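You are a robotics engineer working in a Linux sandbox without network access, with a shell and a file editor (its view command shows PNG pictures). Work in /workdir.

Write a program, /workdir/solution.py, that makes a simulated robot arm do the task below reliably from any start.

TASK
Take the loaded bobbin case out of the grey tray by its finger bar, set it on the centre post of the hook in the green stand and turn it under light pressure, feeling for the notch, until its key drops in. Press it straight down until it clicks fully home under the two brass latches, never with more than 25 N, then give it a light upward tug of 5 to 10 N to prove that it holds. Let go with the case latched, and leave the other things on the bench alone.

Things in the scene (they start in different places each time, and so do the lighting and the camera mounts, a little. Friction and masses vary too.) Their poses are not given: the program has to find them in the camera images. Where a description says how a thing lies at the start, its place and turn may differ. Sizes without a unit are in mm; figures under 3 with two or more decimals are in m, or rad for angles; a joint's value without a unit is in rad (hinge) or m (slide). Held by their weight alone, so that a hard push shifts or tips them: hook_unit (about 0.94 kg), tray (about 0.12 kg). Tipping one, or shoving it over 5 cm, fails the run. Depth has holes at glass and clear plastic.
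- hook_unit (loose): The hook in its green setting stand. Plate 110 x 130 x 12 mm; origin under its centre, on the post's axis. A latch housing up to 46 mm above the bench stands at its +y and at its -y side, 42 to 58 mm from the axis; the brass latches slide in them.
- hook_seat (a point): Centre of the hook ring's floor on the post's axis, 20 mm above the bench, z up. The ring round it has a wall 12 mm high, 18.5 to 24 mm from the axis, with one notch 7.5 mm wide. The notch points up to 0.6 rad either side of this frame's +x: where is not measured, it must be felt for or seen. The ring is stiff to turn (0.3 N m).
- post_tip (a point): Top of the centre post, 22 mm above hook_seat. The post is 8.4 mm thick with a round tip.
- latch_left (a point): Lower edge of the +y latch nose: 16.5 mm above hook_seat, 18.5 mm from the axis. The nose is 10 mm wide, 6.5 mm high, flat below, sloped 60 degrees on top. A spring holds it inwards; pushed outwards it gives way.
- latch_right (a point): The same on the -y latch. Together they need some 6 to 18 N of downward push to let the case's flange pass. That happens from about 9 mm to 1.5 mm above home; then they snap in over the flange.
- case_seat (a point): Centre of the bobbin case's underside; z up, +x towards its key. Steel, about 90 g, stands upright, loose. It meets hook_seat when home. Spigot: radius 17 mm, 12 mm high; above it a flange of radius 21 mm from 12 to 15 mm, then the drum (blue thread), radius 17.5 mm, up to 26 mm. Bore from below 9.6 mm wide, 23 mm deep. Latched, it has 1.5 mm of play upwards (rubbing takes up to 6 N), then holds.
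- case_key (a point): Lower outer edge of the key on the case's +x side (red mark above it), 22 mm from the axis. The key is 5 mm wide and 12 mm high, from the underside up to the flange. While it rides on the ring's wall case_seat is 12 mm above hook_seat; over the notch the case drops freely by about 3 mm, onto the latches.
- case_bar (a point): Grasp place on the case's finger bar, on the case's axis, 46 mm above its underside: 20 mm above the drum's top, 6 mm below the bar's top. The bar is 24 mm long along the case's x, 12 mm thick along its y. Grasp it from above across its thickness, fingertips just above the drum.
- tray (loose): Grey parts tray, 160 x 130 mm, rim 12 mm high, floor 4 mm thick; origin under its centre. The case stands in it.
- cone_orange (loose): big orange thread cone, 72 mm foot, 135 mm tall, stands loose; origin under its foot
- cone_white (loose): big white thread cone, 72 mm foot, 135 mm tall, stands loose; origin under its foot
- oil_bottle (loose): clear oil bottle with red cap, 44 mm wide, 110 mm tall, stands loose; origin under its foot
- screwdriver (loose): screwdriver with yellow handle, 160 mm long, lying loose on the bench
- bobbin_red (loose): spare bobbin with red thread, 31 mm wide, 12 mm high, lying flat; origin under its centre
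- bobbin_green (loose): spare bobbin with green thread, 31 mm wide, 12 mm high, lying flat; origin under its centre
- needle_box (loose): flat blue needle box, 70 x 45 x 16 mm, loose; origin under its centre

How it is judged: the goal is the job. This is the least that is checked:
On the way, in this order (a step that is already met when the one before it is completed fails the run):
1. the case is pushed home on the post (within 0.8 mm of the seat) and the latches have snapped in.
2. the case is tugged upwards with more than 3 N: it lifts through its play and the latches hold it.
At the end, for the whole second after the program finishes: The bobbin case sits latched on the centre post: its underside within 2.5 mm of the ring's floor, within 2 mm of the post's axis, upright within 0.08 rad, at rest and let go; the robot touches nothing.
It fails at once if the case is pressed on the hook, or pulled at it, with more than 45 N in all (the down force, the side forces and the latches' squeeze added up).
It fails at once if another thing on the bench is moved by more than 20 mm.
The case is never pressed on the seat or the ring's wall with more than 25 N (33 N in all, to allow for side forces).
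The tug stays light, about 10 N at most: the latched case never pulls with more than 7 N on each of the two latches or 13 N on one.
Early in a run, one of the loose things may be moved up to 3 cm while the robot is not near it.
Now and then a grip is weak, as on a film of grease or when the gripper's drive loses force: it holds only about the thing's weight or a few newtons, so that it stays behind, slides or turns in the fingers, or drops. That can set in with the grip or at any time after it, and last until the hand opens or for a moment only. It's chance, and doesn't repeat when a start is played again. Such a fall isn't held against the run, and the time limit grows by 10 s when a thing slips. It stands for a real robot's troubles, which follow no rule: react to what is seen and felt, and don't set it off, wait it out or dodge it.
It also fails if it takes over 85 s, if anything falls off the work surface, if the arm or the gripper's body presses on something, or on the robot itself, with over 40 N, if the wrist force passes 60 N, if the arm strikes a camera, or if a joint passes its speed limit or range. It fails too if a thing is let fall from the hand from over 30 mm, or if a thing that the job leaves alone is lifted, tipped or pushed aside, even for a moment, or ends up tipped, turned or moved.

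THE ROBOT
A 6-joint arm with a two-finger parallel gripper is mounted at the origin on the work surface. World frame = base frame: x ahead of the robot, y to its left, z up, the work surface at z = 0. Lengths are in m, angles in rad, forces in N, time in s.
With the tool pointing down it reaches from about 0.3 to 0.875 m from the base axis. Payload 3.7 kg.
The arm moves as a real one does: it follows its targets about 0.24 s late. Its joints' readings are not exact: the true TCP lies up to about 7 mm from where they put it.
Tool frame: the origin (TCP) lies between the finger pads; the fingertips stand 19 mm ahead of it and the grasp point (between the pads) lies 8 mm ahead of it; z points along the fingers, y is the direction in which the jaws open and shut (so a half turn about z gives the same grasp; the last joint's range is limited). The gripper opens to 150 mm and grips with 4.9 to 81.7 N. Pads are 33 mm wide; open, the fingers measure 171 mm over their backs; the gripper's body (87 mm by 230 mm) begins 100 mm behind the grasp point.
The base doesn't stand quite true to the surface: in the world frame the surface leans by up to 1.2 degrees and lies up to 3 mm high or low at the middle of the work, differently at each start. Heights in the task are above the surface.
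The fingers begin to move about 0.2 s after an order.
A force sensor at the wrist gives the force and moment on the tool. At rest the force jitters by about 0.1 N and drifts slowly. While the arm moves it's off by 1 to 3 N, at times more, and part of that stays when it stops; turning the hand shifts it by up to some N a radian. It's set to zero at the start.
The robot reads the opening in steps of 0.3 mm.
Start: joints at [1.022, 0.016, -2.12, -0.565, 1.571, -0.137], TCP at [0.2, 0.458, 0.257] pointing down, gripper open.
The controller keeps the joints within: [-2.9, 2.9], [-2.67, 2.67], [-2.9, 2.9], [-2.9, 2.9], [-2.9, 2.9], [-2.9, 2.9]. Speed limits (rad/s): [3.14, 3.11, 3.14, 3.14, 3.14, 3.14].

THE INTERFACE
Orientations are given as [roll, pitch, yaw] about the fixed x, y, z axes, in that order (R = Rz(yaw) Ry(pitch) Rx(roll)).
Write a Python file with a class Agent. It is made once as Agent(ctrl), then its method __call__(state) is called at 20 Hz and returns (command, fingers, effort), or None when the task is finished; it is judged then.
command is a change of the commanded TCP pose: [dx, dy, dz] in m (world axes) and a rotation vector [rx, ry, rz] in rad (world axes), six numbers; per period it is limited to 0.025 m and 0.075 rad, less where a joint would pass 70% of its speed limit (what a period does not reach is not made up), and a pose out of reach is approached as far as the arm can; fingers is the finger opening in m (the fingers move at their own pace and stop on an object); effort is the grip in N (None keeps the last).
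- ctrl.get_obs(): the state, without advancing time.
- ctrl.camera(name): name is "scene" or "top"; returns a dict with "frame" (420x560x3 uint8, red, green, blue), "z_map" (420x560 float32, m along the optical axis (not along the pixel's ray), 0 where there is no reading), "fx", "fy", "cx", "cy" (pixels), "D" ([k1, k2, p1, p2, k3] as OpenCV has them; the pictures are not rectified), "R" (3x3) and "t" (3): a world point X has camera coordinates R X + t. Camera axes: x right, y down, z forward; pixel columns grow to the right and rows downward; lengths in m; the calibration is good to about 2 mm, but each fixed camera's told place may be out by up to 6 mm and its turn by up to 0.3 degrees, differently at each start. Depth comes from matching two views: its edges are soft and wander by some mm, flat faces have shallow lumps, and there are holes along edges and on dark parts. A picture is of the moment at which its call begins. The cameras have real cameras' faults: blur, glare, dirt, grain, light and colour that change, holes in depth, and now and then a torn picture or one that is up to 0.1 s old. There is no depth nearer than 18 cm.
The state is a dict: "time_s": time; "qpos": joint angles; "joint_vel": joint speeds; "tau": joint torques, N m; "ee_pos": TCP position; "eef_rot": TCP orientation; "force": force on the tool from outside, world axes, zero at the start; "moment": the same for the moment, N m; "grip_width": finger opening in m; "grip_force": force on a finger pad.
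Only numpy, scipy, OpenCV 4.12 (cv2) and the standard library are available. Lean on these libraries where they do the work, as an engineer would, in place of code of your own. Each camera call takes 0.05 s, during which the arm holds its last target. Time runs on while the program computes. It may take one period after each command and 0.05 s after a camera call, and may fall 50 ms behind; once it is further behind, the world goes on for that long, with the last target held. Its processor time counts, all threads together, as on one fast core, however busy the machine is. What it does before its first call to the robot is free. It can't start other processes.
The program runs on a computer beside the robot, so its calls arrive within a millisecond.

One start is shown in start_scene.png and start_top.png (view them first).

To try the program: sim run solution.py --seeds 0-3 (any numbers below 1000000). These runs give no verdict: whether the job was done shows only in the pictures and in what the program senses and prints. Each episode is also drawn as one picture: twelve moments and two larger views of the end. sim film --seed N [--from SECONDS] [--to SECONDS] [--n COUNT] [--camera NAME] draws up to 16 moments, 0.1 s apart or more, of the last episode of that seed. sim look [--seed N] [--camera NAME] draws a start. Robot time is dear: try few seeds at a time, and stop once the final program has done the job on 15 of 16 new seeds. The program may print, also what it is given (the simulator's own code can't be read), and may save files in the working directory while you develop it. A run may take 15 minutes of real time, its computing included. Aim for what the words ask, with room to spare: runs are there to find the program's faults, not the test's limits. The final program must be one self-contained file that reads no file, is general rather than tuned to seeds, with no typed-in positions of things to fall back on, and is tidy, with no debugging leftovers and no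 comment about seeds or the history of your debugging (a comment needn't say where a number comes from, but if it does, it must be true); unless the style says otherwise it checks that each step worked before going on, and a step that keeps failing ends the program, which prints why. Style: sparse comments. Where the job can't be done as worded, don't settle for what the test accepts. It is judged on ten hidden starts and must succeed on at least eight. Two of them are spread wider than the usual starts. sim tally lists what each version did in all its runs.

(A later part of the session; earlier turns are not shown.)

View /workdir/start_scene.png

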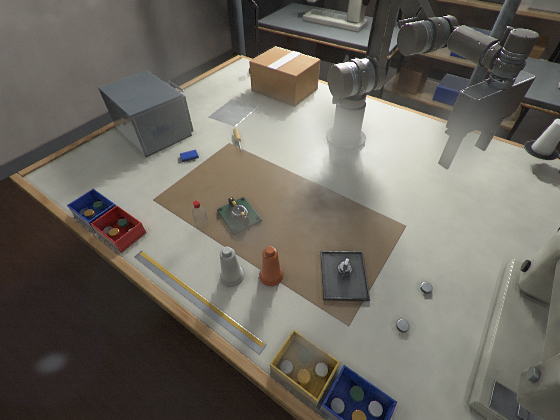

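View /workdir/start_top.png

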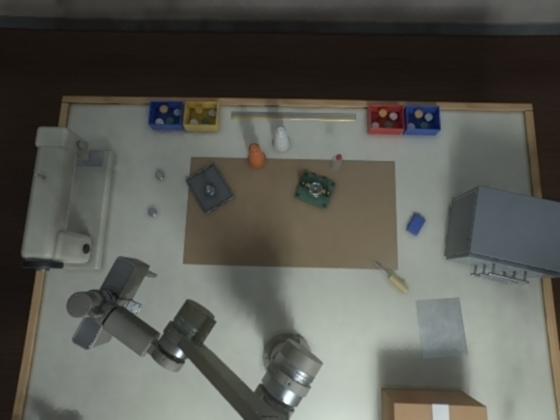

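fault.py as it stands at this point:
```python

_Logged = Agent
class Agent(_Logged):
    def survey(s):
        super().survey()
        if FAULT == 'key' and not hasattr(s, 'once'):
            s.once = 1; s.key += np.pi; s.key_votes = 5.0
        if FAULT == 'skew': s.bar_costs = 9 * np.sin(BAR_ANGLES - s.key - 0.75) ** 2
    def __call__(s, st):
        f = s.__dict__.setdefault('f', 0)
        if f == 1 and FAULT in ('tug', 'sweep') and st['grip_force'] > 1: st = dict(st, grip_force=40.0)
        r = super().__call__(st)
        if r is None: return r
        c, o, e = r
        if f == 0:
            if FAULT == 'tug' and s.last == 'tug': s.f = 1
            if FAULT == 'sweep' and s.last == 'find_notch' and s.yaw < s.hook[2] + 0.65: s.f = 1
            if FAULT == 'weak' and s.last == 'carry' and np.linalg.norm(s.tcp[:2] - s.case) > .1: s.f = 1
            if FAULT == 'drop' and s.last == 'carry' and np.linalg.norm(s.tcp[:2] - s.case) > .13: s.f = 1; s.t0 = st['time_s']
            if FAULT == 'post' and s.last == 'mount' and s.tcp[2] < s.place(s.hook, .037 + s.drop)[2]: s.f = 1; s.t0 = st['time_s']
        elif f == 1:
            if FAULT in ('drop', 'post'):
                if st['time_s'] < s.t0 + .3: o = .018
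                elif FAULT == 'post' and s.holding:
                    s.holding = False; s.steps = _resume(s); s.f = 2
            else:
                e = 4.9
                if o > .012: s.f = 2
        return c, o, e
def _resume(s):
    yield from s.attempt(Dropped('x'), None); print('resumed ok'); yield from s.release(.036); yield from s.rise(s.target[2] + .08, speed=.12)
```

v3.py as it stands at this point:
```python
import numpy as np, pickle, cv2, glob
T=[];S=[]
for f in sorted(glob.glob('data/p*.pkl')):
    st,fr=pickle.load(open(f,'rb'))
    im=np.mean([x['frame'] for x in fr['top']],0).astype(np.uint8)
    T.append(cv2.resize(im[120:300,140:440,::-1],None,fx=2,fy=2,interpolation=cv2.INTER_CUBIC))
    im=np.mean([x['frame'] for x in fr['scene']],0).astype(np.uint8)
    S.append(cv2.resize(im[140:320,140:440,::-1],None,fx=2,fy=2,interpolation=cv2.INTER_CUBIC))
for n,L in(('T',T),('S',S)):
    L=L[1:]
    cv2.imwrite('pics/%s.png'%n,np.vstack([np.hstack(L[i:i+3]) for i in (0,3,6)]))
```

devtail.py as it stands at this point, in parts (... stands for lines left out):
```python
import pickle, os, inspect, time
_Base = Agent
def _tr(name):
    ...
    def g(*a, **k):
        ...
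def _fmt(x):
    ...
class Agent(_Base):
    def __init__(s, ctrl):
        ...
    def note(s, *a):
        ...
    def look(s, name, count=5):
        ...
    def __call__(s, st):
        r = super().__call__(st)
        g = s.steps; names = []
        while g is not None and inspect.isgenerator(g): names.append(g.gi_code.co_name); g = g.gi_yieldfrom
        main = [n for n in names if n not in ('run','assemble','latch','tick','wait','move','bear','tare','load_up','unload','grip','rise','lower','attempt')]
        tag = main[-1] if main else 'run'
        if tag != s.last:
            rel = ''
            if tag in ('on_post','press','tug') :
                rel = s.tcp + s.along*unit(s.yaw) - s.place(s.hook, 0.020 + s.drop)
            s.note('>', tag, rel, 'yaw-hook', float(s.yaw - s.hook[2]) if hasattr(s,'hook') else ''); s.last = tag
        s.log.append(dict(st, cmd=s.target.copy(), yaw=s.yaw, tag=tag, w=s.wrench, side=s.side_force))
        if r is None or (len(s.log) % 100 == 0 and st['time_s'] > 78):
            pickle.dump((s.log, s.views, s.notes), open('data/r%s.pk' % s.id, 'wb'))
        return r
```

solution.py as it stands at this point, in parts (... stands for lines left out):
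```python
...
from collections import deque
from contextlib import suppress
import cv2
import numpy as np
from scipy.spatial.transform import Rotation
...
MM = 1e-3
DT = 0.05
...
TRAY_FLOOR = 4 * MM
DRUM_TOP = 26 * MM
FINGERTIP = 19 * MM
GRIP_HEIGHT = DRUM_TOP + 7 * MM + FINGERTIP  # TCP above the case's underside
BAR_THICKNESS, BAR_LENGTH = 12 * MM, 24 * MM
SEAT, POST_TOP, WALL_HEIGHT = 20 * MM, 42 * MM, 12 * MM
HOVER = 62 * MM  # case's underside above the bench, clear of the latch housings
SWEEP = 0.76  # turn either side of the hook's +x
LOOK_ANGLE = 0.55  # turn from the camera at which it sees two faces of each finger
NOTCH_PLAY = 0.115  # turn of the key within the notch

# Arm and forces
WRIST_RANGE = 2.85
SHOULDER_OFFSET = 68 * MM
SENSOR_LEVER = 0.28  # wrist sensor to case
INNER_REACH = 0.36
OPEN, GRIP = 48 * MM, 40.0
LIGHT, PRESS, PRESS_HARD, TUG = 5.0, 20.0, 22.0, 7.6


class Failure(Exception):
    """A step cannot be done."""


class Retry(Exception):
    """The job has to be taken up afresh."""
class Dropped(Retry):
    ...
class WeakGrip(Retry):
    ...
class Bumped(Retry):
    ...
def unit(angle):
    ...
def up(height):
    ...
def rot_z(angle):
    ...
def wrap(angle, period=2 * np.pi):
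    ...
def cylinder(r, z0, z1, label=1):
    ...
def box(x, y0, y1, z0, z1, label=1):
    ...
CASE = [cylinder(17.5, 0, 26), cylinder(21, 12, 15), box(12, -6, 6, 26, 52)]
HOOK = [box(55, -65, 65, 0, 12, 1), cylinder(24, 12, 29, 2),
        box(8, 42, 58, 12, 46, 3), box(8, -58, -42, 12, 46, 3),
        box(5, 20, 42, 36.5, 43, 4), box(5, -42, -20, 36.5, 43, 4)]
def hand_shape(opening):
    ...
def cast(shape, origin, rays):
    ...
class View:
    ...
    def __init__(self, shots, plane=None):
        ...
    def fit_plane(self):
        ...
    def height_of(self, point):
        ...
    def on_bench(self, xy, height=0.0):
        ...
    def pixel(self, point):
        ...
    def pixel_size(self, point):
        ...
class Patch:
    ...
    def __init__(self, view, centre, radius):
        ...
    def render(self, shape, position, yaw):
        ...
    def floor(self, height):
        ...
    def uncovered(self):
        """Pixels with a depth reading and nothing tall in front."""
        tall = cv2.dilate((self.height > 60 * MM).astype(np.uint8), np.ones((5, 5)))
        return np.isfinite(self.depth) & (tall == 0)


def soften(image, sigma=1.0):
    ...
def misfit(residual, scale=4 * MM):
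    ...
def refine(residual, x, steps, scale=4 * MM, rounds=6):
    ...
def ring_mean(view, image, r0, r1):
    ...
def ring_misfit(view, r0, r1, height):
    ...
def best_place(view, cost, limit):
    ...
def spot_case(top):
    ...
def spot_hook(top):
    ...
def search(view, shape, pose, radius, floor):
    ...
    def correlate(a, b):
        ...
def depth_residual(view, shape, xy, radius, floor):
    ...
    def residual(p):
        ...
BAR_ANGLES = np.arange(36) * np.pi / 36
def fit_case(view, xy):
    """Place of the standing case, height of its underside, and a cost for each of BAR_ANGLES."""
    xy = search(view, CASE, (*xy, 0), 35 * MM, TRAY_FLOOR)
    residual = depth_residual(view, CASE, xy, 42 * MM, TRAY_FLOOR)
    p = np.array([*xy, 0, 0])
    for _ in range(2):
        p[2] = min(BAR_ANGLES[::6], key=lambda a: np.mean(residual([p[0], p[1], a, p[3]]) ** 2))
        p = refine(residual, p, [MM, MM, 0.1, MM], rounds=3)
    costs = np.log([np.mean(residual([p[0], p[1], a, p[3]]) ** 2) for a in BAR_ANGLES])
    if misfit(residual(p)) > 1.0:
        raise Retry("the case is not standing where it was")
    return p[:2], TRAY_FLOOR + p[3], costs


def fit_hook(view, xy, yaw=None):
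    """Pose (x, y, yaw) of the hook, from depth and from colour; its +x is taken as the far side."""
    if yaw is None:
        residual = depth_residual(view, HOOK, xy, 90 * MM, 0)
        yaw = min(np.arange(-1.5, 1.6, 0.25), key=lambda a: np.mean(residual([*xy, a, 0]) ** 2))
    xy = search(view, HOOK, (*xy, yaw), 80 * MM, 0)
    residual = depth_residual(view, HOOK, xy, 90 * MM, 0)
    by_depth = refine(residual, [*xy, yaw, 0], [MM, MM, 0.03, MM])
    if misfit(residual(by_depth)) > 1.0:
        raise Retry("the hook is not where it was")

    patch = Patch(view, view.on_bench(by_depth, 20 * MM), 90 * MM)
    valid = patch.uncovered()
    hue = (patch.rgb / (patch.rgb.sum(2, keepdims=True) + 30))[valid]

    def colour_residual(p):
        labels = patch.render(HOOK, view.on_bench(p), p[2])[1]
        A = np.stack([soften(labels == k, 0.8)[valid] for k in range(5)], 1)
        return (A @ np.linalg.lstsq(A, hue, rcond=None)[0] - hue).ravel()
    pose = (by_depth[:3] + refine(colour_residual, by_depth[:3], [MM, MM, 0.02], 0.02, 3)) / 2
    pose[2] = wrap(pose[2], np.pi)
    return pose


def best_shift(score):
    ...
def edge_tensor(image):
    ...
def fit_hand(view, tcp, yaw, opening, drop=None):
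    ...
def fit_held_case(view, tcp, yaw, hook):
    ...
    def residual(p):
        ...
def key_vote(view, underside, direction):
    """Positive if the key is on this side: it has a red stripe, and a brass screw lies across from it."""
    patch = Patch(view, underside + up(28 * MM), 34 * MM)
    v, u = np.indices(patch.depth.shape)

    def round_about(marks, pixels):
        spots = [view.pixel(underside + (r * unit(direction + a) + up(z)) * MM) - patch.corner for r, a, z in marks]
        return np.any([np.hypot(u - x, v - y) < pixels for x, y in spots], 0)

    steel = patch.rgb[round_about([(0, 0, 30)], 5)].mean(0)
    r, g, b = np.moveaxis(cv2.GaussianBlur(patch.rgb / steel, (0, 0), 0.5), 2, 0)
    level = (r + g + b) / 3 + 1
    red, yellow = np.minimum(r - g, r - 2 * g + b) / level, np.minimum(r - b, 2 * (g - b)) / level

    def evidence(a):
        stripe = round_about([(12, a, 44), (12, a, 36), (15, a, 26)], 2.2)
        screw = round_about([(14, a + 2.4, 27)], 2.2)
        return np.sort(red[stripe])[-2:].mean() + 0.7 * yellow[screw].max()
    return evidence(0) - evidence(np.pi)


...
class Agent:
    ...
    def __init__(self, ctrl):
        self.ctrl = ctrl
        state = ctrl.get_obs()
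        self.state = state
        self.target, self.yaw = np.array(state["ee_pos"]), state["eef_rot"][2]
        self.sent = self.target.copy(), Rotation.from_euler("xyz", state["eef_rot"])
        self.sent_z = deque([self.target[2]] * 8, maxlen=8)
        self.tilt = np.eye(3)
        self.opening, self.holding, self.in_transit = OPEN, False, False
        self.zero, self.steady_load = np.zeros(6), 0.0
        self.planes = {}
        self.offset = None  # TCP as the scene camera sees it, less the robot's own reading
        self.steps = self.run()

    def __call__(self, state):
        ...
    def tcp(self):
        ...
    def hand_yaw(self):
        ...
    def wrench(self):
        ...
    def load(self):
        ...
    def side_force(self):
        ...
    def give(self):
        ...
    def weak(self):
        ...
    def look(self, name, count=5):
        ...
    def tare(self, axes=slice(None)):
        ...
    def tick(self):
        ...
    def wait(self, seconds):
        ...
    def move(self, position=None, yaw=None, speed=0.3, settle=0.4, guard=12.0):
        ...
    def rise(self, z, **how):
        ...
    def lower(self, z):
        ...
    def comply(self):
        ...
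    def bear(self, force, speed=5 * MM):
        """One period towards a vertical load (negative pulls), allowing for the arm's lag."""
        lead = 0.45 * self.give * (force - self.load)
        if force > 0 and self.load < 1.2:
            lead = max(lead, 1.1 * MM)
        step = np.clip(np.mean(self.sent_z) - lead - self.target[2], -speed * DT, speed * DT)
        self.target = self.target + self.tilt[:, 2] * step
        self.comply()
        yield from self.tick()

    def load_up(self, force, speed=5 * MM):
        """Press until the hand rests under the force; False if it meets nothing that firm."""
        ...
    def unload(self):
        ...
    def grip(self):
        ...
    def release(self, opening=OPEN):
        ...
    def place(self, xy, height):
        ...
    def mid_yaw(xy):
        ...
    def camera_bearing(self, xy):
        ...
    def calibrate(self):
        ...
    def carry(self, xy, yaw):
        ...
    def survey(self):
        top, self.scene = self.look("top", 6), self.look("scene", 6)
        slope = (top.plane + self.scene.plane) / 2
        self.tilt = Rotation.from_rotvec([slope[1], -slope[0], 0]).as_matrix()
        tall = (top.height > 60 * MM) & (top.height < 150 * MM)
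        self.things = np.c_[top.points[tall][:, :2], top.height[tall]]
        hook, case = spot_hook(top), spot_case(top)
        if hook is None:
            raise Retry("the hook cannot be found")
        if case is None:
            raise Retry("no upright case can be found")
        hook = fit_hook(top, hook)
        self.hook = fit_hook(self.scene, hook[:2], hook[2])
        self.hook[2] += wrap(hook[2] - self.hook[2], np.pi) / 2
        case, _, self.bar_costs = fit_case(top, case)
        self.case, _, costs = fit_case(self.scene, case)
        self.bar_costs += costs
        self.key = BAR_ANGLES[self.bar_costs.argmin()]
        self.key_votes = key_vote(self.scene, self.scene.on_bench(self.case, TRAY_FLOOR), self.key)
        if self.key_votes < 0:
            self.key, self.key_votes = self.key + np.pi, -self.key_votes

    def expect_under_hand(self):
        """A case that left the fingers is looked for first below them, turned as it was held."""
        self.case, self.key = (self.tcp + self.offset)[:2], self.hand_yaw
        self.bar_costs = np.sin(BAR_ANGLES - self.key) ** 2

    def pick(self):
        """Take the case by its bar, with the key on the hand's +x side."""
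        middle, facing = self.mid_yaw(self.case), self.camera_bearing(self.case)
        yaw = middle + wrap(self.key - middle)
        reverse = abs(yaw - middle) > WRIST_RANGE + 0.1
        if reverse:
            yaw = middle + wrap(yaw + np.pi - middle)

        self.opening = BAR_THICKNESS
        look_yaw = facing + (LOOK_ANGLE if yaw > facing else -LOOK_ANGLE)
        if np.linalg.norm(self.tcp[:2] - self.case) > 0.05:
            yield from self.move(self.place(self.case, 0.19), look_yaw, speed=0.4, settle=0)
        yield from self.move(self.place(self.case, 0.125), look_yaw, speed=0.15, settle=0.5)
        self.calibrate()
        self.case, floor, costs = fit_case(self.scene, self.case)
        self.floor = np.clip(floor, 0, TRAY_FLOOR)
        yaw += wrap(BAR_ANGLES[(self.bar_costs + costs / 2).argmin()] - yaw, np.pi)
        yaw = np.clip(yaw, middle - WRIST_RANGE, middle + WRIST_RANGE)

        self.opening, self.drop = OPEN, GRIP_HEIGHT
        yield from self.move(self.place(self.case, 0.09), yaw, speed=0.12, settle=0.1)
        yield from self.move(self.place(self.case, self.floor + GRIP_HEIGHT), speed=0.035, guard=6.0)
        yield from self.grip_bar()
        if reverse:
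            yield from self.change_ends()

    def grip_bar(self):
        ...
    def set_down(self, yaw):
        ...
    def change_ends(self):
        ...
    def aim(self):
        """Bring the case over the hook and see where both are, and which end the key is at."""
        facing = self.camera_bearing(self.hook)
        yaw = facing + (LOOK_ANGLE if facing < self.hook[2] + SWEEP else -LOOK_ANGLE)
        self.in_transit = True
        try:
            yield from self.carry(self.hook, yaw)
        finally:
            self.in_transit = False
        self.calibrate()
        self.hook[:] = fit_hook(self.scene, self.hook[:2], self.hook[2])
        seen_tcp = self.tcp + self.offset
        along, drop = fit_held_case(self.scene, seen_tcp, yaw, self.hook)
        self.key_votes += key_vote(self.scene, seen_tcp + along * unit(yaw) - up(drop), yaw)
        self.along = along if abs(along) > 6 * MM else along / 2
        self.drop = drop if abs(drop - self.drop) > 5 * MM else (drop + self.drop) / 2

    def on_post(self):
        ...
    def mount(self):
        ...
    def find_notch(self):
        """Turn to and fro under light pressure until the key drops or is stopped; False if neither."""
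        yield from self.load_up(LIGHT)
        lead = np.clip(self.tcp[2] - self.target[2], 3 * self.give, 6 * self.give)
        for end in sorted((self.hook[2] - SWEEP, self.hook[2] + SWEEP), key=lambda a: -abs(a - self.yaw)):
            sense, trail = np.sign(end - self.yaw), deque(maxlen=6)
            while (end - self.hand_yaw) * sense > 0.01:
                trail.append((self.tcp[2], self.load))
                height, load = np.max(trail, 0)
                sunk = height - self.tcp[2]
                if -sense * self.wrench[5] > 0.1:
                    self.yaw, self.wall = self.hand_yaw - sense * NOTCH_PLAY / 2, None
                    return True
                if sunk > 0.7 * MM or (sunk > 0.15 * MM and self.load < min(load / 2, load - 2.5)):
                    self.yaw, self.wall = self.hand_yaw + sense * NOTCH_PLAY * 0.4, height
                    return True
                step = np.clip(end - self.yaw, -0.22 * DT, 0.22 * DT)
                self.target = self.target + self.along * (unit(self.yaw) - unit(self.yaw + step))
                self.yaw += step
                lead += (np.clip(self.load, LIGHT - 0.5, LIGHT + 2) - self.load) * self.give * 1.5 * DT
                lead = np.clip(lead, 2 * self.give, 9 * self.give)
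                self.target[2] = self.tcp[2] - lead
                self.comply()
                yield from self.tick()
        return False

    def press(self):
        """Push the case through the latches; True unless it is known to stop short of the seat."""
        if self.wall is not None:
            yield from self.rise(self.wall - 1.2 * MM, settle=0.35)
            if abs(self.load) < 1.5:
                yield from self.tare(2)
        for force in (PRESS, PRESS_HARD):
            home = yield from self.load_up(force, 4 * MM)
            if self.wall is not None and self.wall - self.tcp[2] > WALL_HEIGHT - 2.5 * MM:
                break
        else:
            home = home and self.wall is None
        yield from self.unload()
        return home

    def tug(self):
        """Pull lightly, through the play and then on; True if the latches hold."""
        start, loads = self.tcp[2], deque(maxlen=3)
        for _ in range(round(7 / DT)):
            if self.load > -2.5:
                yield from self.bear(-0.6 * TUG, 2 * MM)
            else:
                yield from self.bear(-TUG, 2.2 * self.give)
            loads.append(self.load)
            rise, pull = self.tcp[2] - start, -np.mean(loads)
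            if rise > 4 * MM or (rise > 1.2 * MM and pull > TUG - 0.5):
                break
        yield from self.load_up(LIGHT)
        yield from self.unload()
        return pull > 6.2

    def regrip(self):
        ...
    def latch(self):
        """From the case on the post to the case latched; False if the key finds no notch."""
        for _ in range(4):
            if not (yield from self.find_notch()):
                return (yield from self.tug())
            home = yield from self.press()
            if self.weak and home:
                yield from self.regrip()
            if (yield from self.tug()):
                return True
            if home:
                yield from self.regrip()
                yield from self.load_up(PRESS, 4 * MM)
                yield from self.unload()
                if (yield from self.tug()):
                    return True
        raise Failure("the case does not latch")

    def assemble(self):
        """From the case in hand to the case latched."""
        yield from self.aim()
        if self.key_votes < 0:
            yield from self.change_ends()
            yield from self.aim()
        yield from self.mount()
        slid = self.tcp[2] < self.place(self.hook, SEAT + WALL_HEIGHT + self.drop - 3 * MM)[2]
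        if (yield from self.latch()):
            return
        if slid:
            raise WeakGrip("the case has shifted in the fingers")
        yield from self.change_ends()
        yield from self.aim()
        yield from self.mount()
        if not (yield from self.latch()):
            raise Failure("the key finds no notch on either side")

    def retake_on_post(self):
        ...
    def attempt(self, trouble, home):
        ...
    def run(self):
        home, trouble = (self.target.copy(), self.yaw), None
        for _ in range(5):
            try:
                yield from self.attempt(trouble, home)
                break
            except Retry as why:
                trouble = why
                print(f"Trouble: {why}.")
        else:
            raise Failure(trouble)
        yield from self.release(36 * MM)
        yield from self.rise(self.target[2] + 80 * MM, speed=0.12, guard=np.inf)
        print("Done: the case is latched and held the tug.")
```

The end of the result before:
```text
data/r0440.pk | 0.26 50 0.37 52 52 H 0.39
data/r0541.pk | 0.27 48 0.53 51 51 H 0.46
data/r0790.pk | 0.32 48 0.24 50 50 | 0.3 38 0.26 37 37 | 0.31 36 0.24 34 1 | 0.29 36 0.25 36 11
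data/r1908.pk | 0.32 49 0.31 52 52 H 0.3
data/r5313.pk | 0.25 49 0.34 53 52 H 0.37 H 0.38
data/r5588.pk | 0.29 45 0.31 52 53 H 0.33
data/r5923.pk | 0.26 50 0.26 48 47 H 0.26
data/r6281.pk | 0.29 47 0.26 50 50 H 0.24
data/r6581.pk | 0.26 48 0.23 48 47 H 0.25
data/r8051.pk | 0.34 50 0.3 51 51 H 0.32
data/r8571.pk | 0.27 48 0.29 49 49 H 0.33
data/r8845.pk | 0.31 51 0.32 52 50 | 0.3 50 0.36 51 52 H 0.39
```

```bash
cd /workdir; python3 - <<'E'
s=open('solution.py').read()
def rep(a,b,n=1):
    global s
    assert s.count(a)==n,a
    s=s.replace(a,b)
def cut(a,b,new):
    global s
    i=s.index(a); j=s.index(b,i); s=s[:i]+new+s[j:]
rep('''    if misfit(residual(p)) > 1.0:
        raise Retry("the case is not standing where it was")
''','''    if misfit(residual(p)) > 1.0:
        raise Retry("the case is not where it was")
    near = (np.linalg.norm(view.points[..., :2] - p[:2], axis=2) < 20 * MM) & (view.height < 70 * MM)
    if (view.height[near] > TRAY_FLOOR + p[3] + 41 * MM).sum() < 3:
        raise Retry("the case is not standing upright")
''')
rep("self.load_up(force, 4 * MM)","self.load_up(force, PRESS_RATE * self.give)")
rep("self.load_up(PRESS, 4 * MM)","self.load_up(PRESS, PRESS_RATE * self.give)")
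rep("= 5.0, 20.0, 22.0, 7.6\n","= 5.0, 20.0, 22.0, 7.6\nPRESS_RATE, TUG_RATE = 14.0, 2.2  # N/s, against something firm\n")
rep("2.2 * self.give","TUG_RATE * self.give")
cut("        self.key = BAR_ANGLES[self.bar_costs.argmin()]","    def expect_under_hand",'''        self.key, self.key_votes = 0.0, 0.0
        self.update_key(TRAY_FLOOR)

    def update_key(self, floor):
        """The key's direction: the bar's line from depth, and the end that has the most votes."""
        self.key += wrap(BAR_ANGLES[self.bar_costs.argmin()] - self.key, np.pi)
        self.key_votes += key_vote(self.scene, self.scene.on_bench(self.case, floor), self.key)
        if self.key_votes < 0:
            self.key, self.key_votes = self.key + np.pi, -self.key_votes

''')
cut("        middle, facing = self.mid_yaw(self.case)","        if np.linalg.norm(self.tcp[:2] - self.case) > 0.05",'''        middle, facing = self.mid_yaw(self.case), self.camera_bearing(self.case)
        look_yaw = facing + (LOOK_ANGLE if middle + wrap(self.key - middle) > facing else -LOOK_ANGLE)
        self.opening = BAR_THICKNESS
''')
cut("        yaw += wrap(BAR_ANGLES[(self.bar_costs + costs / 2)","        self.opening, self.drop = OPEN",'''        self.bar_costs += costs / 2
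        self.update_key(self.floor)

        # Where the wrist cannot turn to the key, the case is taken the other way and turned first.
        reverse = abs(wrap(self.key - middle)) > WRIST_RANGE + 0.1
        yaw = middle + np.clip(wrap(self.key + np.pi * reverse - middle), -WRIST_RANGE, WRIST_RANGE)
''')
rep("        if self.key_votes < 0:\n            yield from self.change_ends()","        if self.key_votes < 0.04:\n            yield from self.change_ends()")
rep('''        for _ in range(4):
            if not (yield from self.find_notch()):
                return (yield from self.tug())
''','''        for presses in range(4):
            if not (yield from self.find_notch()):
                return presses > 0 and (yield from self.tug())
''')
open('solution.py','w').write(s)
s=open('fault.py').read()
s=s.replace("                e = 4.9\n                if o > .012: s.f = 2","                e = 4.9\n                if o > .012: s.f = 2\n                elif FAULT == 'tug': o = .013")
s=s.replace("in ('tug', 'sweep') and st['grip_force'] > 1","in ('tug', 'sweep')")
open('fault.py','w').write(s)
E
rm out_*; inj(){ (cat solution.py devtail.py; echo "FAULT='$1'"; cat fault.py) > inj_$1.py; sim run inj_$1.py --seeds $2 | grep -v 'fit_h\|fit_case' > out_$1.txt; }
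inj skew 12; inj tug 13; inj weak 14; inj post 15; tail -n 60 out_*.txt
```

```text
==> out_post.txt <==
seed 15: ran (37.28 s, 0.43 s of it while the program computed)
  peaks (forces smoothed over 0.04 s; joint_speed as a share of its limit): {'wrist_N': 22.06, 'joint_speed': 0.24}
  printed:
    ID 3168
    0.0 key_vote 176.3
    0.0 > pick  yaw-hook 1520.0
    4.2 key_vote 156.0
    6.5 > grip_bar  yaw-hook 541.2
    7.1 > carry  yaw-hook 541.2
    10.4 key_vote 11.4
    10.4 > mount  yaw-hook 693.0
    15.3 > release  yaw-hook 760.0
    15.7 > retake_on_post  yaw-hook 760.0
    17.2 > release  yaw-hook 760.0
    17.2 > regrip  yaw-hook 760.0
    22.3 > retake_on_post  yaw-hook 760.0
    22.6 > on_post [0.2, 1.2, 0.1] yaw-hook 760.0
    23.4 > find_notch  yaw-hook 760.0
    26.1 > press [-0.7, 1.2, -1.0] yaw-hook 544.6
    31.4 > tug [-3.0, 1.4, -6.8] yaw-hook 544.6
    resumed ok
    34.1 > release  yaw-hook 544.6
    34.5 > _resume  yaw-hook 544.6
seed 15 drawn, picture: /workdir/pics/film_28_15.png
1 run

==> out_skew.txt <==
seed 12: ran (45.07 s, 0.77 s of it while the program computed)
  peaks (forces smoothed over 0.04 s; joint_speed as a share of its limit): {'wrist_N': 18.53, 'joint_speed': 0.5}
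  printed:
    ID 6444
    0.0 key_vote 321.5
    0.0 > pick  yaw-hook 1415.4
    4.7 key_vote 123.7
    8.0 > grip_bar  yaw-hook 1656.3
    8.6 > release  yaw-hook 1656.3
    9.0 > grip_bar  yaw-hook 1666.4
    10.6 > release  yaw-hook 2083.1
    11.0 > grip_bar  yaw-hook 2074.9
    13.0 > carry  yaw-hook 1229.4
    15.8 key_vote -109.1
    15.8 > mount  yaw-hook 226.9
    23.4 > on_post [-2.1, -2.4, 11.5] yaw-hook 760.0
    24.8 > find_notch  yaw-hook 760.0
    30.6 > press [-3.2, -1.6, 10.9] yaw-hook -246.6
    38.7 > tug [-4.7, -2.2, 0.0] yaw-hook -246.6
    41.9 > release  yaw-hook -246.6
    42.3 > run  yaw-hook -246.6
    Done: the case is latched and held the tug.
seed 12 drawn, picture: /workdir/pics/film_25_12.png
1 run

==> out_tug.txt <==
seed 13: ran (52.15 s, 0.9 s of it while the program computed)
  peaks (forces smoothed over 0.04 s; joint_speed as a share of its limit): {'wrist_N': 20.11, 'joint_speed': 0.44}
  printed:
    ID 3982
    0.0 key_vote 136.7
    0.0 > pick  yaw-hook 1338.9
    5.0 key_vote 149.7
    8.6 > grip_bar  yaw-hook -1300.7
    9.2 > carry  yaw-hook -1300.7
    12.8 key_vote 38.3
    12.8 > mount  yaw-hook 959.4
    19.5 > on_post [-1.6, -0.2, 11.8] yaw-hook 760.0
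    21.0 > find_notch  yaw-hook 760.0
    25.9 > press [-2.5, 0.6, 11.1] yaw-hook -37.7
    33.5 > tug [-3.8, 0.2, 0.3] yaw-hook -37.7
    39.0 > release  yaw-hook -37.7
    39.3 > regrip  yaw-hook -37.7
    42.4 > run  yaw-hook -37.7
    45.8 > tug [-4.7, -0.4, -2.8] yaw-hook -37.7
    49.0 > release  yaw-hook -37.7
    49.4 > run  yaw-hook -37.7
    Done: the case is latched and held the tug.
seed 13 drawn, picture: /workdir/pics/film_26_13.png
1 run

==> out_weak.txt <==
seed 14: ran (55.18 s, 0.58 s of it while the program computed)
  peaks (forces smoothed over 0.04 s; joint_speed as a share of its limit): {'wrist_N': 18.53, 'joint_speed': 0.44}
  printed:
    ID 7668
    0.0 key_vote -42.5
    0.0 > pick  yaw-hook 856.3
    4.8 key_vote 35.4
    9.0 > grip_bar  yaw-hook -2568.9
    9.6 > carry  yaw-hook -2568.9
    Trouble: the grip went weak.
    14.7 > set_down  yaw-hook -1204.2
    18.7 > release  yaw-hook -1204.2
    19.2 > run  yaw-hook -1204.2
    19.9 > pick  yaw-hook -1195.5
    21.9 key_vote 107.8
    24.9 > grip_bar  yaw-hook -1172.7
    25.6 > carry  yaw-hook -1172.7
    30.4 key_vote 26.7
    30.4 > mount  yaw-hook 659.3
    36.4 > on_post [-0.2, -0.0, 11.1] yaw-hook 760.0
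    37.8 > find_notch  yaw-hook 760.0
    41.1 > press [-1.9, -0.3, 10.5] yaw-hook 292.9
    48.8 > tug [-2.6, -1.1, -0.6] yaw-hook 292.9
    52.0 > release  yaw-hook 292.9
    52.4 > run  yaw-hook 292.9
    Done: the case is latched and held the tug.
seed 14 drawn, picture: /workdir/pics/film_27_14.png
1 run
```

```bash
cd /workdir; python3 - <<'E'
s=open('solution.py').read()
def rep(a,b,n=1):
    global s
    assert s.count(a)==n,a
    s=s.replace(a,b)
rep("        self.key_votes += key_vote(self.scene, seen_tcp + along * unit(yaw) - up(drop), yaw)\n","")
rep('''        seen_tcp = self.tcp + self.offset
        along, drop = fit_held_case(self.scene, seen_tcp, yaw, self.hook)''','''        along, drop = fit_held_case(self.scene, self.tcp + self.offset, yaw, self.hook)''')
rep("see where both are, and which end the key is at.","see where both are.")
rep('''        if self.key_votes < 0.04:
            yield from self.change_ends()
            yield from self.aim()
''','')
rep("(self.height > 60 * MM)","(self.height > 64 * MM)")
rep('''    steel = patch.rgb[round_about([(0, 0, 30)], 5)].mean(0)
''','''    valid = patch.uncovered()
    steel = np.average(patch.rgb, (0, 1), (round_about([(0, 0, 30)], 5) & valid) + 1e-6)
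''')
rep("    level = (r + g + b) / 3 + 1\n","    level = np.where(valid, (r + g + b) / 3 + 1, np.inf)\n")
rep('''        for end in sorted((self.hook[2] - SWEEP, self.hook[2] + SWEEP), key=lambda a: -abs(a - self.yaw)):
''','''        ends = sorted((self.hook[2] - SWEEP, self.hook[2] + SWEEP), key=lambda a: -abs(a - self.yaw))
        if self.key_votes < 0.1 and abs(ends[1] - self.yaw) < 0.05:
            ends.pop()  # with the key's end in doubt, a second pass is not worth its time
        for end in ends:
''')
rep('''        self.planes = {}
        self.offset = None  # TCP as the scene camera sees it, less the robot's own reading
''','''        self.planes, self.scene = {}, None
        self.offset = None  # TCP as the scene camera sees it, less the robot's own reading
        self.hook = self.case = self.floor = self.things = None  # as the scene camera sees them
        self.bar_costs, self.key, self.key_votes = None, 0.0, 0.0
        self.along, self.drop = 0.0, GRIP_HEIGHT  # the held case: along the pads, and below the TCP
        self.wall = None  # TCP height with the key on the ring's wall
        self.peak_press = self.peak_pull = 0.0
''')
rep('''        self.comply()
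        yield from self.tick()

    def load_up''','''        self.comply()
        yield from self.tick()
        self.peak_press, self.peak_pull = max(self.peak_press, self.load), max(self.peak_pull, -self.load)

    def load_up''')
rep('''print("Done: the case is latched and held the tug.")''','''print(f"Done: pressed with up to {self.peak_press:.1f} N; the latches held a tug of {self.peak_pull:.1f} N.")''')
open('solution.py','w').write(s)
E
sed -i "s/if hasattr(s,'hook')/if s.hook is not None/" devtail.py
cat > t6.py <<'E'
from solution import *
import pickle,glob
class C:
    def __init__(s,st,fr): s.st,s.fr,s.i=st,fr,0
    def get_obs(s): return s.st
    def camera(s,n): s.i+=1; return s.fr[n][s.i%len(s.fr[n])]
for f in sorted(glob.glob('data/p*.pkl')):
    st,fr=pickle.load(open(f,'rb')); a=Agent(C(st,fr)); a.survey(); print(f,round(np.degrees(wrap(a.key-a.camera_bearing(a.case)))),round(a.key_votes,3))
E
python3 t6.py; sed -n '1,60p;290,800p' solution.py
```

```text
data/p0_894.pkl -148 0.107
data/p1_895.pkl 76 0.12
data/p2_2384.pkl -92 0.077
data/p3_2383.pkl 155 0.102
data/p4_2387.pkl 37 0.18
data/p5_2385.pkl 148 0.082
data/p6_6482.pkl 96 0.105
data/p7_6485.pkl 33 0.112
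data/p8_6479.pkl 177 0.045
data/p9_6488.pkl -149 0.033
"""Latch the bobbin case onto the hook: find both by model fitting, then assemble by feel."""
from collections import deque
from contextlib import suppress

import cv2
import numpy as np
from scipy.spatial.transform import Rotation

cv2.setNumThreads(1)

MM = 1e-3
DT = 0.05

# Geometry
TRAY_FLOOR = 4 * MM
DRUM_TOP = 26 * MM
FINGERTIP = 19 * MM
GRIP_HEIGHT = DRUM_TOP + 7 * MM + FINGERTIP  # TCP above the case's underside
BAR_THICKNESS, BAR_LENGTH = 12 * MM, 24 * MM
SEAT, POST_TOP, WALL_HEIGHT = 20 * MM, 42 * MM, 12 * MM
HOVER = 62 * MM  # case's underside above the bench, clear of the latch housings
SWEEP = 0.76  # turn either side of the hook's +x
LOOK_ANGLE = 0.55  # turn from the camera at which it sees two faces of each finger
NOTCH_PLAY = 0.115  # turn of the key within the notch

# Arm and forces
WRIST_RANGE = 2.85
SHOULDER_OFFSET = 68 * MM
SENSOR_LEVER = 0.28  # wrist sensor to case
INNER_REACH = 0.36
OPEN, GRIP = 48 * MM, 40.0
LIGHT, PRESS, PRESS_HARD, TUG = 5.0, 20.0, 22.0, 7.6
PRESS_RATE, TUG_RATE = 14.0, 2.2  # N/s, against something firm


class Failure(Exception):
    """A step cannot be done."""


class Retry(Exception):
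    """The job has to be taken up afresh."""


class Dropped(Retry):
    """The case has left the fingers."""


class WeakGrip(Retry):
    """The grip has lost force."""


class Bumped(Retry):
    """A move met resistance."""


def unit(angle):
    return np.array([np.cos(angle), np.sin(angle), 0.0])


def up(height):
    return p[:2], TRAY_FLOOR + p[3], costs


def fit_hook(view, xy, yaw=None):
    """Pose (x, y, yaw) of the hook, from depth and from colour; its +x is taken as the far side."""
    if yaw is None:
        residual = depth_residual(view, HOOK, xy, 90 * MM, 0)
        yaw = min(np.arange(-1.5, 1.6, 0.25), key=lambda a: np.mean(residual([*xy, a, 0]) ** 2))
    xy = search(view, HOOK, (*xy, yaw), 80 * MM, 0)
    residual = depth_residual(view, HOOK, xy, 90 * MM, 0)
    by_depth = refine(residual, [*xy, yaw, 0], [MM, MM, 0.03, MM])
    if misfit(residual(by_depth)) > 1.0:
        raise Retry("the hook is not where it was")

    patch = Patch(view, view.on_bench(by_depth, 20 * MM), 90 * MM)
    valid = patch.uncovered()
    hue = (patch.rgb / (patch.rgb.sum(2, keepdims=True) + 30))[valid]

    def colour_residual(p):
        labels = patch.render(HOOK, view.on_bench(p), p[2])[1]
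        A = np.stack([soften(labels == k, 0.8)[valid] for k in range(5)], 1)
        return (A @ np.linalg.lstsq(A, hue, rcond=None)[0] - hue).ravel()
    pose = (by_depth[:3] + refine(colour_residual, by_depth[:3], [MM, MM, 0.02], 0.02, 3)) / 2
    pose[2] = wrap(pose[2], np.pi)
    return pose


def best_shift(score):
    """Peak of a correlation of renderings, in camera pixels from its middle."""
    fine = cv2.resize(score, None, fx=5, fy=5, interpolation=cv2.INTER_CUBIC)
    return (np.array(cv2.minMaxLoc(fine)[3]) - (len(fine) - 1) / 2) / 10


def edge_tensor(image):
    gy, gx = np.gradient(np.atleast_3d(image), axis=(0, 1))
    return np.dstack([(gx * gx).sum(2), (gy * gy).sum(2), 2 ** 0.5 * (gx * gy).sum(2)])


def fit_hand(view, tcp, yaw, opening, drop=None):
    """Where the camera sees the TCP: sideways from the fingers' outline, range from their depth."""
    shape, height = hand_shape(opening), tcp[2]
    if drop is not None:
        shape += [(is_round, lo - up(drop), hi - up(drop), 3) for is_round, lo, hi, _ in CASE]
    for stage in ("depth", "depth", "colour"):
        patch = Patch(view, tcp + up(15 * MM), 85 * MM)
        labels = patch.render(shape, tcp, yaw)[1]
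        clear = cv2.dilate((labels == 2).astype(np.uint8), np.ones((11, 11))) == 0
        if stage == "depth":
            margin = 14
            # Depth has a rim of holes round the fingers, so their readings are grown by a pixel.
            tall = patch.height > view.height_of(tcp) - (40 * MM if drop is None else drop)
            tall = cv2.dilate(tall.astype(np.uint8), cv2.getStructuringElement(cv2.MORPH_CROSS, (3, 3)))
            seen = cv2.resize(2 * tall.astype(np.float32) - 1, None, fx=2, fy=2)
            around = cv2.dilate((labels == 1).astype(np.uint8), np.ones((15, 15)))
            model = np.select([labels == 1, labels == 0], [1, -1]) * around * clear
        else:
            margin = 4
            seen = edge_tensor(cv2.resize(np.log(patch.rgb + 20), None, fx=2, fy=2, interpolation=cv2.INTER_CUBIC))
            seen /= np.sqrt((seen[..., :1] + seen[..., 1:2]) + 0.002)
            model = edge_tensor(cv2.GaussianBlur((labels == 0).astype(np.float32), (0, 0), 1.0))
            model *= (clear & (cv2.dilate((labels == 3).astype(np.uint8), np.ones((5, 5))) == 0))[..., None]
        score = cv2.matchTemplate(seen, model[margin:-margin, margin:-margin].astype(np.float32), cv2.TM_CCORR)
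        shift = best_shift(score)
        if stage == "colour" and abs(shift).max() > 1.45:
            break
        tcp = tcp + view.pixel_size(tcp) * shift @ view.R[:2]

        depth, labels = patch.render(shape, tcp, yaw)
        cover = soften(labels > 0)
        core = (cover > 0.85) & (soften((labels == 1) & clear) > 0.5) & np.isfinite(patch.depth)
        if core.sum() < 15:
            return None
        error = np.median(patch.depth[core] - soften(np.where(labels > 0, depth, 0))[core] / cover[core])
        tcp = tcp + (tcp - view.eye) * error / (view.R[2] @ tcp + view.t[2])
        if drop is not None:  # against the held case the fingertips do not show, so the height is kept
            tcp[2] = height
    return tcp


def fit_held_case(view, tcp, yaw, hook):
    """The held case's offset along the pads and its drop below the TCP."""
    patch = Patch(view, tcp - up(35 * MM), 42 * MM)
    rest = np.minimum.reduce([patch.floor(0), patch.render(HOOK, view.on_bench(hook), hook[2])[0],
                              patch.render(hand_shape(BAR_THICKNESS), tcp, yaw)[0]])
    valid = np.isfinite(patch.depth)

    def residual(p):
        depth = patch.render(CASE, tcp + view.tilt @ (p[0] * unit(yaw) - up(p[1])), yaw)[0]
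        return (soften(np.minimum(depth, rest)) - patch.depth)[valid]
    drop = min(GRIP_HEIGHT + np.arange(-8, 20, 4) * MM, key=lambda z: misfit(residual([0, z]), 8 * MM))
    return refine(residual, [0, drop], [MM, MM], 8 * MM)


def key_vote(view, underside, direction):
    """Positive if the key is on this side: it has a red stripe, and a brass screw lies across from it."""
    patch = Patch(view, underside + up(28 * MM), 34 * MM)
    v, u = np.indices(patch.depth.shape)

    def round_about(marks, pixels):
        spots = [view.pixel(underside + (r * unit(direction + a) + up(z)) * MM) - patch.corner for r, a, z in marks]
        return np.any([np.hypot(u - x, v - y) < pixels for x, y in spots], 0)

    valid = patch.uncovered()
    steel = np.average(patch.rgb, (0, 1), (round_about([(0, 0, 30)], 5) & valid) + 1e-6)
    r, g, b = np.moveaxis(cv2.GaussianBlur(patch.rgb / steel, (0, 0), 0.5), 2, 0)
    level = np.where(valid, (r + g + b) / 3 + 1, np.inf)
    red, yellow = np.minimum(r - g, r - 2 * g + b) / level, np.minimum(r - b, 2 * (g - b)) / level

    def evidence(a):
        stripe = round_about([(12, a, 44), (12, a, 36), (15, a, 26)], 2.2)
        screw = round_about([(14, a + 2.4, 27)], 2.2)
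        return np.sort(red[stripe])[-2:].mean() + 0.7 * yellow[screw].max()
    return evidence(0) - evidence(np.pi)


# ---------------------------------------------------------------- the job

class Agent:
    """The steps are generators: each yield sends the present target for one period."""

    def __init__(self, ctrl):
        self.ctrl = ctrl
        state = ctrl.get_obs()
        self.state = state
        self.target, self.yaw = np.array(state["ee_pos"]), state["eef_rot"][2]
        self.sent = self.target.copy(), Rotation.from_euler("xyz", state["eef_rot"])
        self.sent_z = deque([self.target[2]] * 8, maxlen=8)
        self.tilt = np.eye(3)
        self.opening, self.holding, self.in_transit = OPEN, False, False
        self.zero, self.steady_load = np.zeros(6), 0.0
        self.planes, self.scene = {}, None
        self.offset = None  # TCP as the scene camera sees it, less the robot's own reading
        self.hook = self.case = self.floor = self.things = None  # as the scene camera sees them
        self.bar_costs, self.key, self.key_votes = None, 0.0, 0.0
        self.along, self.drop = 0.0, GRIP_HEIGHT  # the held case: along the pads, and below the TCP
        self.wall = None  # TCP height with the key on the ring's wall
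        self.peak_press = self.peak_pull = 0.0
        self.steps = self.run()

    def __call__(self, state):
        self.state = state
        try:
            next(self.steps)
        except StopIteration:
            return None
        except Failure as why:
            print(f"Stopped: {why}")
            return None
        position, rotation = self.sent
        wanted = Rotation.from_matrix(self.tilt @ rot_z(self.yaw) @ np.diag([1.0, -1.0, -1.0]))
        command = np.r_[self.target - position, (wanted * rotation.inv()).as_rotvec()]
        self.sent = self.target.copy(), wanted
        self.sent_z.append(self.target[2])
        return command, self.opening, GRIP

    # ---- sensing

    @property
    def tcp(self):
        return np.array(self.state["ee_pos"])

    @property
    def hand_yaw(self):
        return self.yaw + wrap(self.state["eef_rot"][2] - self.yaw)

    @property
    def wrench(self):
        return np.r_[self.state["force"], self.state["moment"]] - self.zero

    @property
    def load(self):
        return self.wrench[2]

    @property
    def side_force(self):
        """Taken from the moment, which is far steadier than the force reading."""
        w = self.wrench
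        return np.array([-w[4], w[3], 0.0]) / SENSOR_LEVER + w[2] * self.tilt[:, 2] * [-1, -1, 0]

    @property
    def give(self):
        """How far the arm yields per newton of vertical load, both upwards and outwards."""
        return 0.2 * MM * (np.hypot(*self.target[:2]) / 0.5) ** 1.7

    @property
    def weak(self):
        return self.state["grip_force"] < 0.7 * GRIP

    def look(self, name, count=5):
        view = View([self.ctrl.camera(name) for _ in range(count)], self.planes.get(name))
        self.planes[name] = view.plane
        return view

    def tare(self, axes=slice(None)):
        samples = []
        for _ in range(5):
            samples.append(self.wrench)
            yield from self.tick()
        self.zero[axes] += np.mean(samples, 0)[axes]
        self.steady_load = 0.0

    # ---- motion

    def tick(self):
        yield
        if self.holding and self.state["grip_width"] < BAR_THICKNESS / 2:
            self.holding = False
            raise Dropped("the case slipped out of the fingers")
        if self.in_transit and self.weak:
            raise WeakGrip("the grip went weak")

    def wait(self, seconds):
        for _ in range(round(seconds / DT)):
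            yield from self.tick()

    def move(self, position=None, yaw=None, speed=0.3, settle=0.4, guard=12.0):
        """A smooth straight move that backs off if it runs into something."""
        p0, yaw0, load0 = self.target.copy(), self.yaw, self.load
        shift = np.zeros(3) if position is None else position - p0
        turn = 0.0 if yaw is None else yaw - yaw0
        swing = self.mid_yaw(p0 + shift) - self.mid_yaw(p0)
        cruise = max(np.linalg.norm(shift) / speed, abs(turn) / 1.4, abs(turn - swing) / 1.7, DT)
        pace = np.convolve(np.ones(int(np.ceil(cruise / DT))), np.ones(int(np.clip(cruise / DT, 2, 8))))
        inner = min(INNER_REACH, np.hypot(*p0[:2]), np.hypot(*(p0 + shift)[:2]))
        for s in np.r_[np.cumsum(pace) / pace.sum(), np.ones(round(settle / DT))]:
            self.target, self.yaw = p0 + s * shift, yaw0 + s * turn
            self.target[:2] *= max(1.0, inner / np.hypot(*self.target[:2]))
            yield from self.tick()
            if abs(self.load - load0) > guard:
                self.target = self.tcp + up(np.sign(self.load - load0) * 2 * MM)
                yield from self.wait(0.4)
                raise Bumped("the hand ran into something")

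    def rise(self, z, **how):
        yield from self.move(np.r_[self.target[:2], z], **how)

    def lower(self, z):
        """Go down slowly to a height, or to whatever is met first."""
        with suppress(Bumped):
            yield from self.rise(min(z, self.target[2]), speed=0.018, guard=4.0)

    def comply(self):
        """For one period, give way to side forces and make up for the arm's sag."""
        force = self.side_force
        size = np.linalg.norm(force)
        if size > 0.5:
            self.target = self.target + force / size * min(size - 0.5, 5.0) * MM * DT
        change = 0.3 * (self.load - self.steady_load)
        self.steady_load += change
        self.target = self.target - 0.6 * self.give * change * unit(np.arctan2(self.target[1], self.target[0]))

    def bear(self, force, speed=5 * MM):
        """One period towards a vertical load (negative pulls), allowing for the arm's lag."""
        lead = 0.45 * self.give * (force - self.load)
        if force > 0 and self.load < 1.2:
            lead = max(lead, 1.1 * MM)
        step = np.clip(np.mean(self.sent_z) - lead - self.target[2], -speed * DT, speed * DT)
        self.target = self.target + self.tilt[:, 2] * step
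        self.comply()
        yield from self.tick()
        self.peak_press, self.peak_pull = max(self.peak_press, self.load), max(self.peak_pull, -self.load)

    def load_up(self, force, speed=5 * MM):
        """Press until the hand rests under the force; False if it meets nothing that firm."""
        start, heights, loads = self.tcp[2], deque(maxlen=8), deque(maxlen=4)
        for _ in range(round(15 / DT)):
            sinking = len(heights) == 8 and heights[-4] - heights[-1] > 0.08 * MM
            yield from self.bear(max(force, 9.0) if sinking else force, speed)
            heights.append(self.tcp[2])
            loads.append(self.load)
            if start - self.tcp[2] > 35 * MM:
                break
            if len(heights) == 8 and np.ptp(heights) < 0.1 * MM and np.mean(loads) > force - 1.2:
                return True
        return False

    def unload(self):
        for _ in range(40):
            if abs(self.load) < 1.5:
                break
            yield from self.bear(-4.0 * np.sign(self.load), 8 * MM)

    def grip(self):
        self.opening = 0.0
        widths = deque(maxlen=4)
        yield from self.wait(0.4)
        for _ in range(30):
            yield from self.tick()
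            widths.append(self.state["grip_width"])
            if len(widths) == 4 and np.ptp(widths) < 0.4 * MM:
                break
        self.holding = abs(widths[-1] - BAR_THICKNESS) < 1.2 * MM
        return widths[-1]

    def release(self, opening=OPEN):
        self.holding, self.opening = False, opening
        for _ in range(30):
            yield from self.tick()
            if self.state["grip_width"] > opening - 2 * MM:
                return
        raise Failure("the fingers do not open")

    # ---- frames

    def place(self, xy, height):
        """TCP target for a point given by the scene camera, at a height above the bench."""
        offset = np.zeros(3) if self.offset is None else self.offset
        return self.scene.on_bench(xy, height) - offset

    @staticmethod
    def mid_yaw(xy):
        """The hand's yaw with the last joint at zero."""
        return np.arctan2(xy[1], xy[0]) - np.arcsin(SHOULDER_OFFSET / np.hypot(xy[0], xy[1]))

    def camera_bearing(self, xy):
        return np.arctan2(self.scene.eye[1] - xy[1], self.scene.eye[0] - xy[0])

    def calibrate(self):
        """Look at the resting hand with the scene camera and update the offset between the two."""
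        self.scene = self.look("scene")
        self.state = self.ctrl.get_obs()
        guess = self.tcp if self.offset is None else self.tcp + self.offset
        seen = fit_hand(self.scene, guess, self.hand_yaw, self.state["grip_width"], self.drop if self.holding else None)
        if seen is not None and np.linalg.norm(seen - self.tcp) < 30 * MM:
            self.offset = seen - self.tcp
        elif self.offset is None:
            raise Retry("the fingers cannot be made out")

    def carry(self, xy, yaw):
        """Take the held case to a place at hover height, over whatever stands on the way."""
        a, b = self.tcp[:2], np.asarray(xy[:2])
        share = np.clip((self.things[:, :2] - a) @ (b - a) / max((b - a) @ (b - a), 1e-6), 0, 1)
        near = np.linalg.norm(self.things[:, :2] - a - share[:, None] * (b - a), axis=1) < 60 * MM
        height = HOVER if near.sum() < 5 else self.things[near, 2].max() + 25 * MM
        yield from self.rise(self.place(a, height + self.drop)[2], speed=0.12, settle=0)
        yield from self.move(self.place(b, height + self.drop), yaw, speed=0.25, settle=0)
        yield from self.move(self.place(b, HOVER + self.drop), speed=0.12, settle=0.3)

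    # ---- steps

    def survey(self):
        top, self.scene = self.look("top", 6), self.look("scene", 6)
        slope = (top.plane + self.scene.plane) / 2
        self.tilt = Rotation.from_rotvec([slope[1], -slope[0], 0]).as_matrix()
        tall = (top.height > 60 * MM) & (top.height < 150 * MM)
        self.things = np.c_[top.points[tall][:, :2], top.height[tall]]
        hook, case = spot_hook(top), spot_case(top)
        if hook is None:
            raise Retry("the hook cannot be found")
        if case is None:
            raise Retry("no upright case can be found")
        hook = fit_hook(top, hook)
        self.hook = fit_hook(self.scene, hook[:2], hook[2])
        self.hook[2] += wrap(hook[2] - self.hook[2], np.pi) / 2
        case, _, self.bar_costs = fit_case(top, case)
        self.case, _, costs = fit_case(self.scene, case)
        self.bar_costs += costs
        self.key, self.key_votes = 0.0, 0.0
        self.update_key(TRAY_FLOOR)

    def update_key(self, floor):
        """The key's direction: the bar's line from depth, and the end that has the most votes."""
        self.key += wrap(BAR_ANGLES[self.bar_costs.argmin()] - self.key, np.pi)
        self.key_votes += key_vote(self.scene, self.scene.on_bench(self.case, floor), self.key)
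        if self.key_votes < 0:
            self.key, self.key_votes = self.key + np.pi, -self.key_votes

    def expect_under_hand(self):
        """A case that left the fingers is looked for first below them, turned as it was held."""
        self.case, self.key = (self.tcp + self.offset)[:2], self.hand_yaw
        self.bar_costs = np.sin(BAR_ANGLES - self.key) ** 2

    def pick(self):
        """Take the case by its bar, with the key on the hand's +x side."""
        middle, facing = self.mid_yaw(self.case), self.camera_bearing(self.case)
        look_yaw = facing + (LOOK_ANGLE if middle + wrap(self.key - middle) > facing else -LOOK_ANGLE)
        self.opening = BAR_THICKNESS
        if np.linalg.norm(self.tcp[:2] - self.case) > 0.05:
            yield from self.move(self.place(self.case, 0.19), look_yaw, speed=0.4, settle=0)
        yield from self.move(self.place(self.case, 0.125), look_yaw, speed=0.15, settle=0.5)
        self.calibrate()
        self.case, floor, costs = fit_case(self.scene, self.case)
        self.floor = np.clip(floor, 0, TRAY_FLOOR)
        self.bar_costs += costs / 2
        self.update_key(self.floor)

        # Where the wrist cannot turn to the key, the case is taken the other way and turned first.
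        reverse = abs(wrap(self.key - middle)) > WRIST_RANGE + 0.1
        yaw = middle + np.clip(wrap(self.key + np.pi * reverse - middle), -WRIST_RANGE, WRIST_RANGE)
        self.opening, self.drop = OPEN, GRIP_HEIGHT
        yield from self.move(self.place(self.case, 0.09), yaw, speed=0.12, settle=0.1)
        yield from self.move(self.place(self.case, self.floor + GRIP_HEIGHT), speed=0.035, guard=6.0)
        yield from self.grip_bar()
        if reverse:
            yield from self.change_ends()

    def grip_bar(self):
        """Close on the bar; if it jams askew, the opening tells by how much to turn."""
        middle, yaw = self.mid_yaw(self.case), self.yaw
        width = yield from self.grip()
        if width < BAR_THICKNESS - 2 * MM:
            raise Retry("the fingers missed the bar")
        diagonal = np.hypot(BAR_LENGTH, BAR_THICKNESS)
        skew = np.arcsin(min(width / diagonal, 1.0)) - np.arcsin(BAR_THICKNESS / diagonal)
        for turn in (skew, -skew, np.pi / 2 * np.sign(middle - yaw)):
            if not self.holding and abs(yaw + turn - middle) < WRIST_RANGE:
                yield from self.release()
                yield from self.move(yaw=yaw + turn)
                yield from self.grip()
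        if not self.holding:
            raise Retry("the bar does not sit square in the fingers")

    def set_down(self, yaw):
        """Stand the held case where it came from and let go."""
        rest = self.place(self.case, self.floor + self.drop)
        if np.linalg.norm((self.target - rest)[:2]) > 15 * MM:
            yield from self.carry(self.case, yaw)
        yield from self.move(np.r_[rest[:2], min(self.target[2], rest[2] + 22 * MM)], yaw, speed=0.1, settle=0.2)
        yield from self.lower(rest[2] + 2 * MM)
        yield from self.tare()
        yield from self.load_up(LIGHT)
        yield from self.release()
        self.drop = GRIP_HEIGHT

    def change_ends(self):
        middle = self.mid_yaw(self.case)
        side = 1.0 if self.yaw > middle else -1.0
        yield from self.rise(max(self.target[2], self.place(self.case, self.floor + self.drop + 5 * MM)[2]), settle=0)
        yield from self.set_down(middle + side * np.clip(abs(self.yaw - middle), 0.6, 2.5))
        yield from self.move(self.place(self.case, self.floor + self.drop), self.yaw - side * np.pi)
        yield from self.grip_bar()

    def aim(self):
        """Bring the case over the hook and see where both are."""
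        facing = self.camera_bearing(self.hook)
        yaw = facing + (LOOK_ANGLE if facing < self.hook[2] + SWEEP else -LOOK_ANGLE)
        self.in_transit = True
        try:
            yield from self.carry(self.hook, yaw)
        finally:
            self.in_transit = False
        self.calibrate()
        self.hook[:] = fit_hook(self.scene, self.hook[:2], self.hook[2])
        along, drop = fit_held_case(self.scene, self.tcp + self.offset, yaw, self.hook)
        self.along = along if abs(along) > 6 * MM else along / 2
        self.drop = drop if abs(drop - self.drop) > 5 * MM else (drop + self.drop) / 2

    def on_post(self):
        """With the case eased off its rest, the post must resist a small move sideways."""
        yield from self.unload()
        rest = np.r_[self.target[:2], self.tcp[2] + 1.5 * MM]
        yield from self.move(rest, settle=0.3)
        held = False
        for i in range(20):
            held = np.linalg.norm(self.side_force) > 0.8 and self.load < 1.5
            if held:
                break
            self.target = rest + unit(self.hook[2]) * min(i + 1, 14) * 0.25 * MM
            yield from self.tick()
        yield from self.move(rest, settle=0.1)
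        return held

    def mount(self):
        """Lower the case onto the post, trying the places round the aim if it stands on the tip."""
        yaw = self.hook[2] + SWEEP
        tip = self.place(self.hook, POST_TOP + self.drop) - self.along * unit(yaw)
        yield from self.move(tip + up(15 * MM), yaw, speed=0.1, settle=0)
        yield from self.lower(tip[2] + 3 * MM)
        yield from self.tare()
        spots = [np.zeros(3)] + [r * MM * unit(self.hook[2] + 2 * np.pi * k / n)
                                 for r, n, order in ((4.5, 6, (0, 3, 1, 4, 2, 5)), (8.5, 10, range(10))) for k in order]
        for spot in spots:
            yield from self.move(np.r_[(tip + spot)[:2], self.target[2]], speed=0.03, settle=0.1)
            self.steady_load = 0.0
            if not (yield from self.load_up(LIGHT)):
                raise Retry("the case meets nothing on the way down")
            if self.tcp[2] < tip[2] - 3.5 * MM and (yield from self.on_post()):
                return
            yield from self.rise(max(self.tcp[2] + 2 * MM, tip[2]), speed=0.03, settle=0.1)
        raise Retry("the case does not find the post")

    def find_notch(self):
        """Turn to and fro under light pressure until the key drops or is stopped; False if neither."""
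        yield from self.load_up(LIGHT)
        lead = np.clip(self.tcp[2] - self.target[2], 3 * self.give, 6 * self.give)
        ends = sorted((self.hook[2] - SWEEP, self.hook[2] + SWEEP), key=lambda a: -abs(a - self.yaw))
        if self.key_votes < 0.1 and abs(ends[1] - self.yaw) < 0.05:
            ends.pop()  # with the key's end in doubt, a second pass is not worth its time
        for end in ends:
            sense, trail = np.sign(end - self.yaw), deque(maxlen=6)
            while (end - self.hand_yaw) * sense > 0.01:
                trail.append((self.tcp[2], self.load))
                height, load = np.max(trail, 0)
                sunk = height - self.tcp[2]
                if -sense * self.wrench[5] > 0.1:
                    self.yaw, self.wall = self.hand_yaw - sense * NOTCH_PLAY / 2, None
                    return True
                if sunk > 0.7 * MM or (sunk > 0.15 * MM and self.load < min(load / 2, load - 2.5)):
                    self.yaw, self.wall = self.hand_yaw + sense * NOTCH_PLAY * 0.4, height
                    return True
                step = np.clip(end - self.yaw, -0.22 * DT, 0.22 * DT)
                self.target = self.target + self.along * (unit(self.yaw) - unit(self.yaw + step))
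                self.yaw += step
                lead += (np.clip(self.load, LIGHT - 0.5, LIGHT + 2) - self.load) * self.give * 1.5 * DT
                lead = np.clip(lead, 2 * self.give, 9 * self.give)
                self.target[2] = self.tcp[2] - lead
                self.comply()
                yield from self.tick()
        return False

    def press(self):
```

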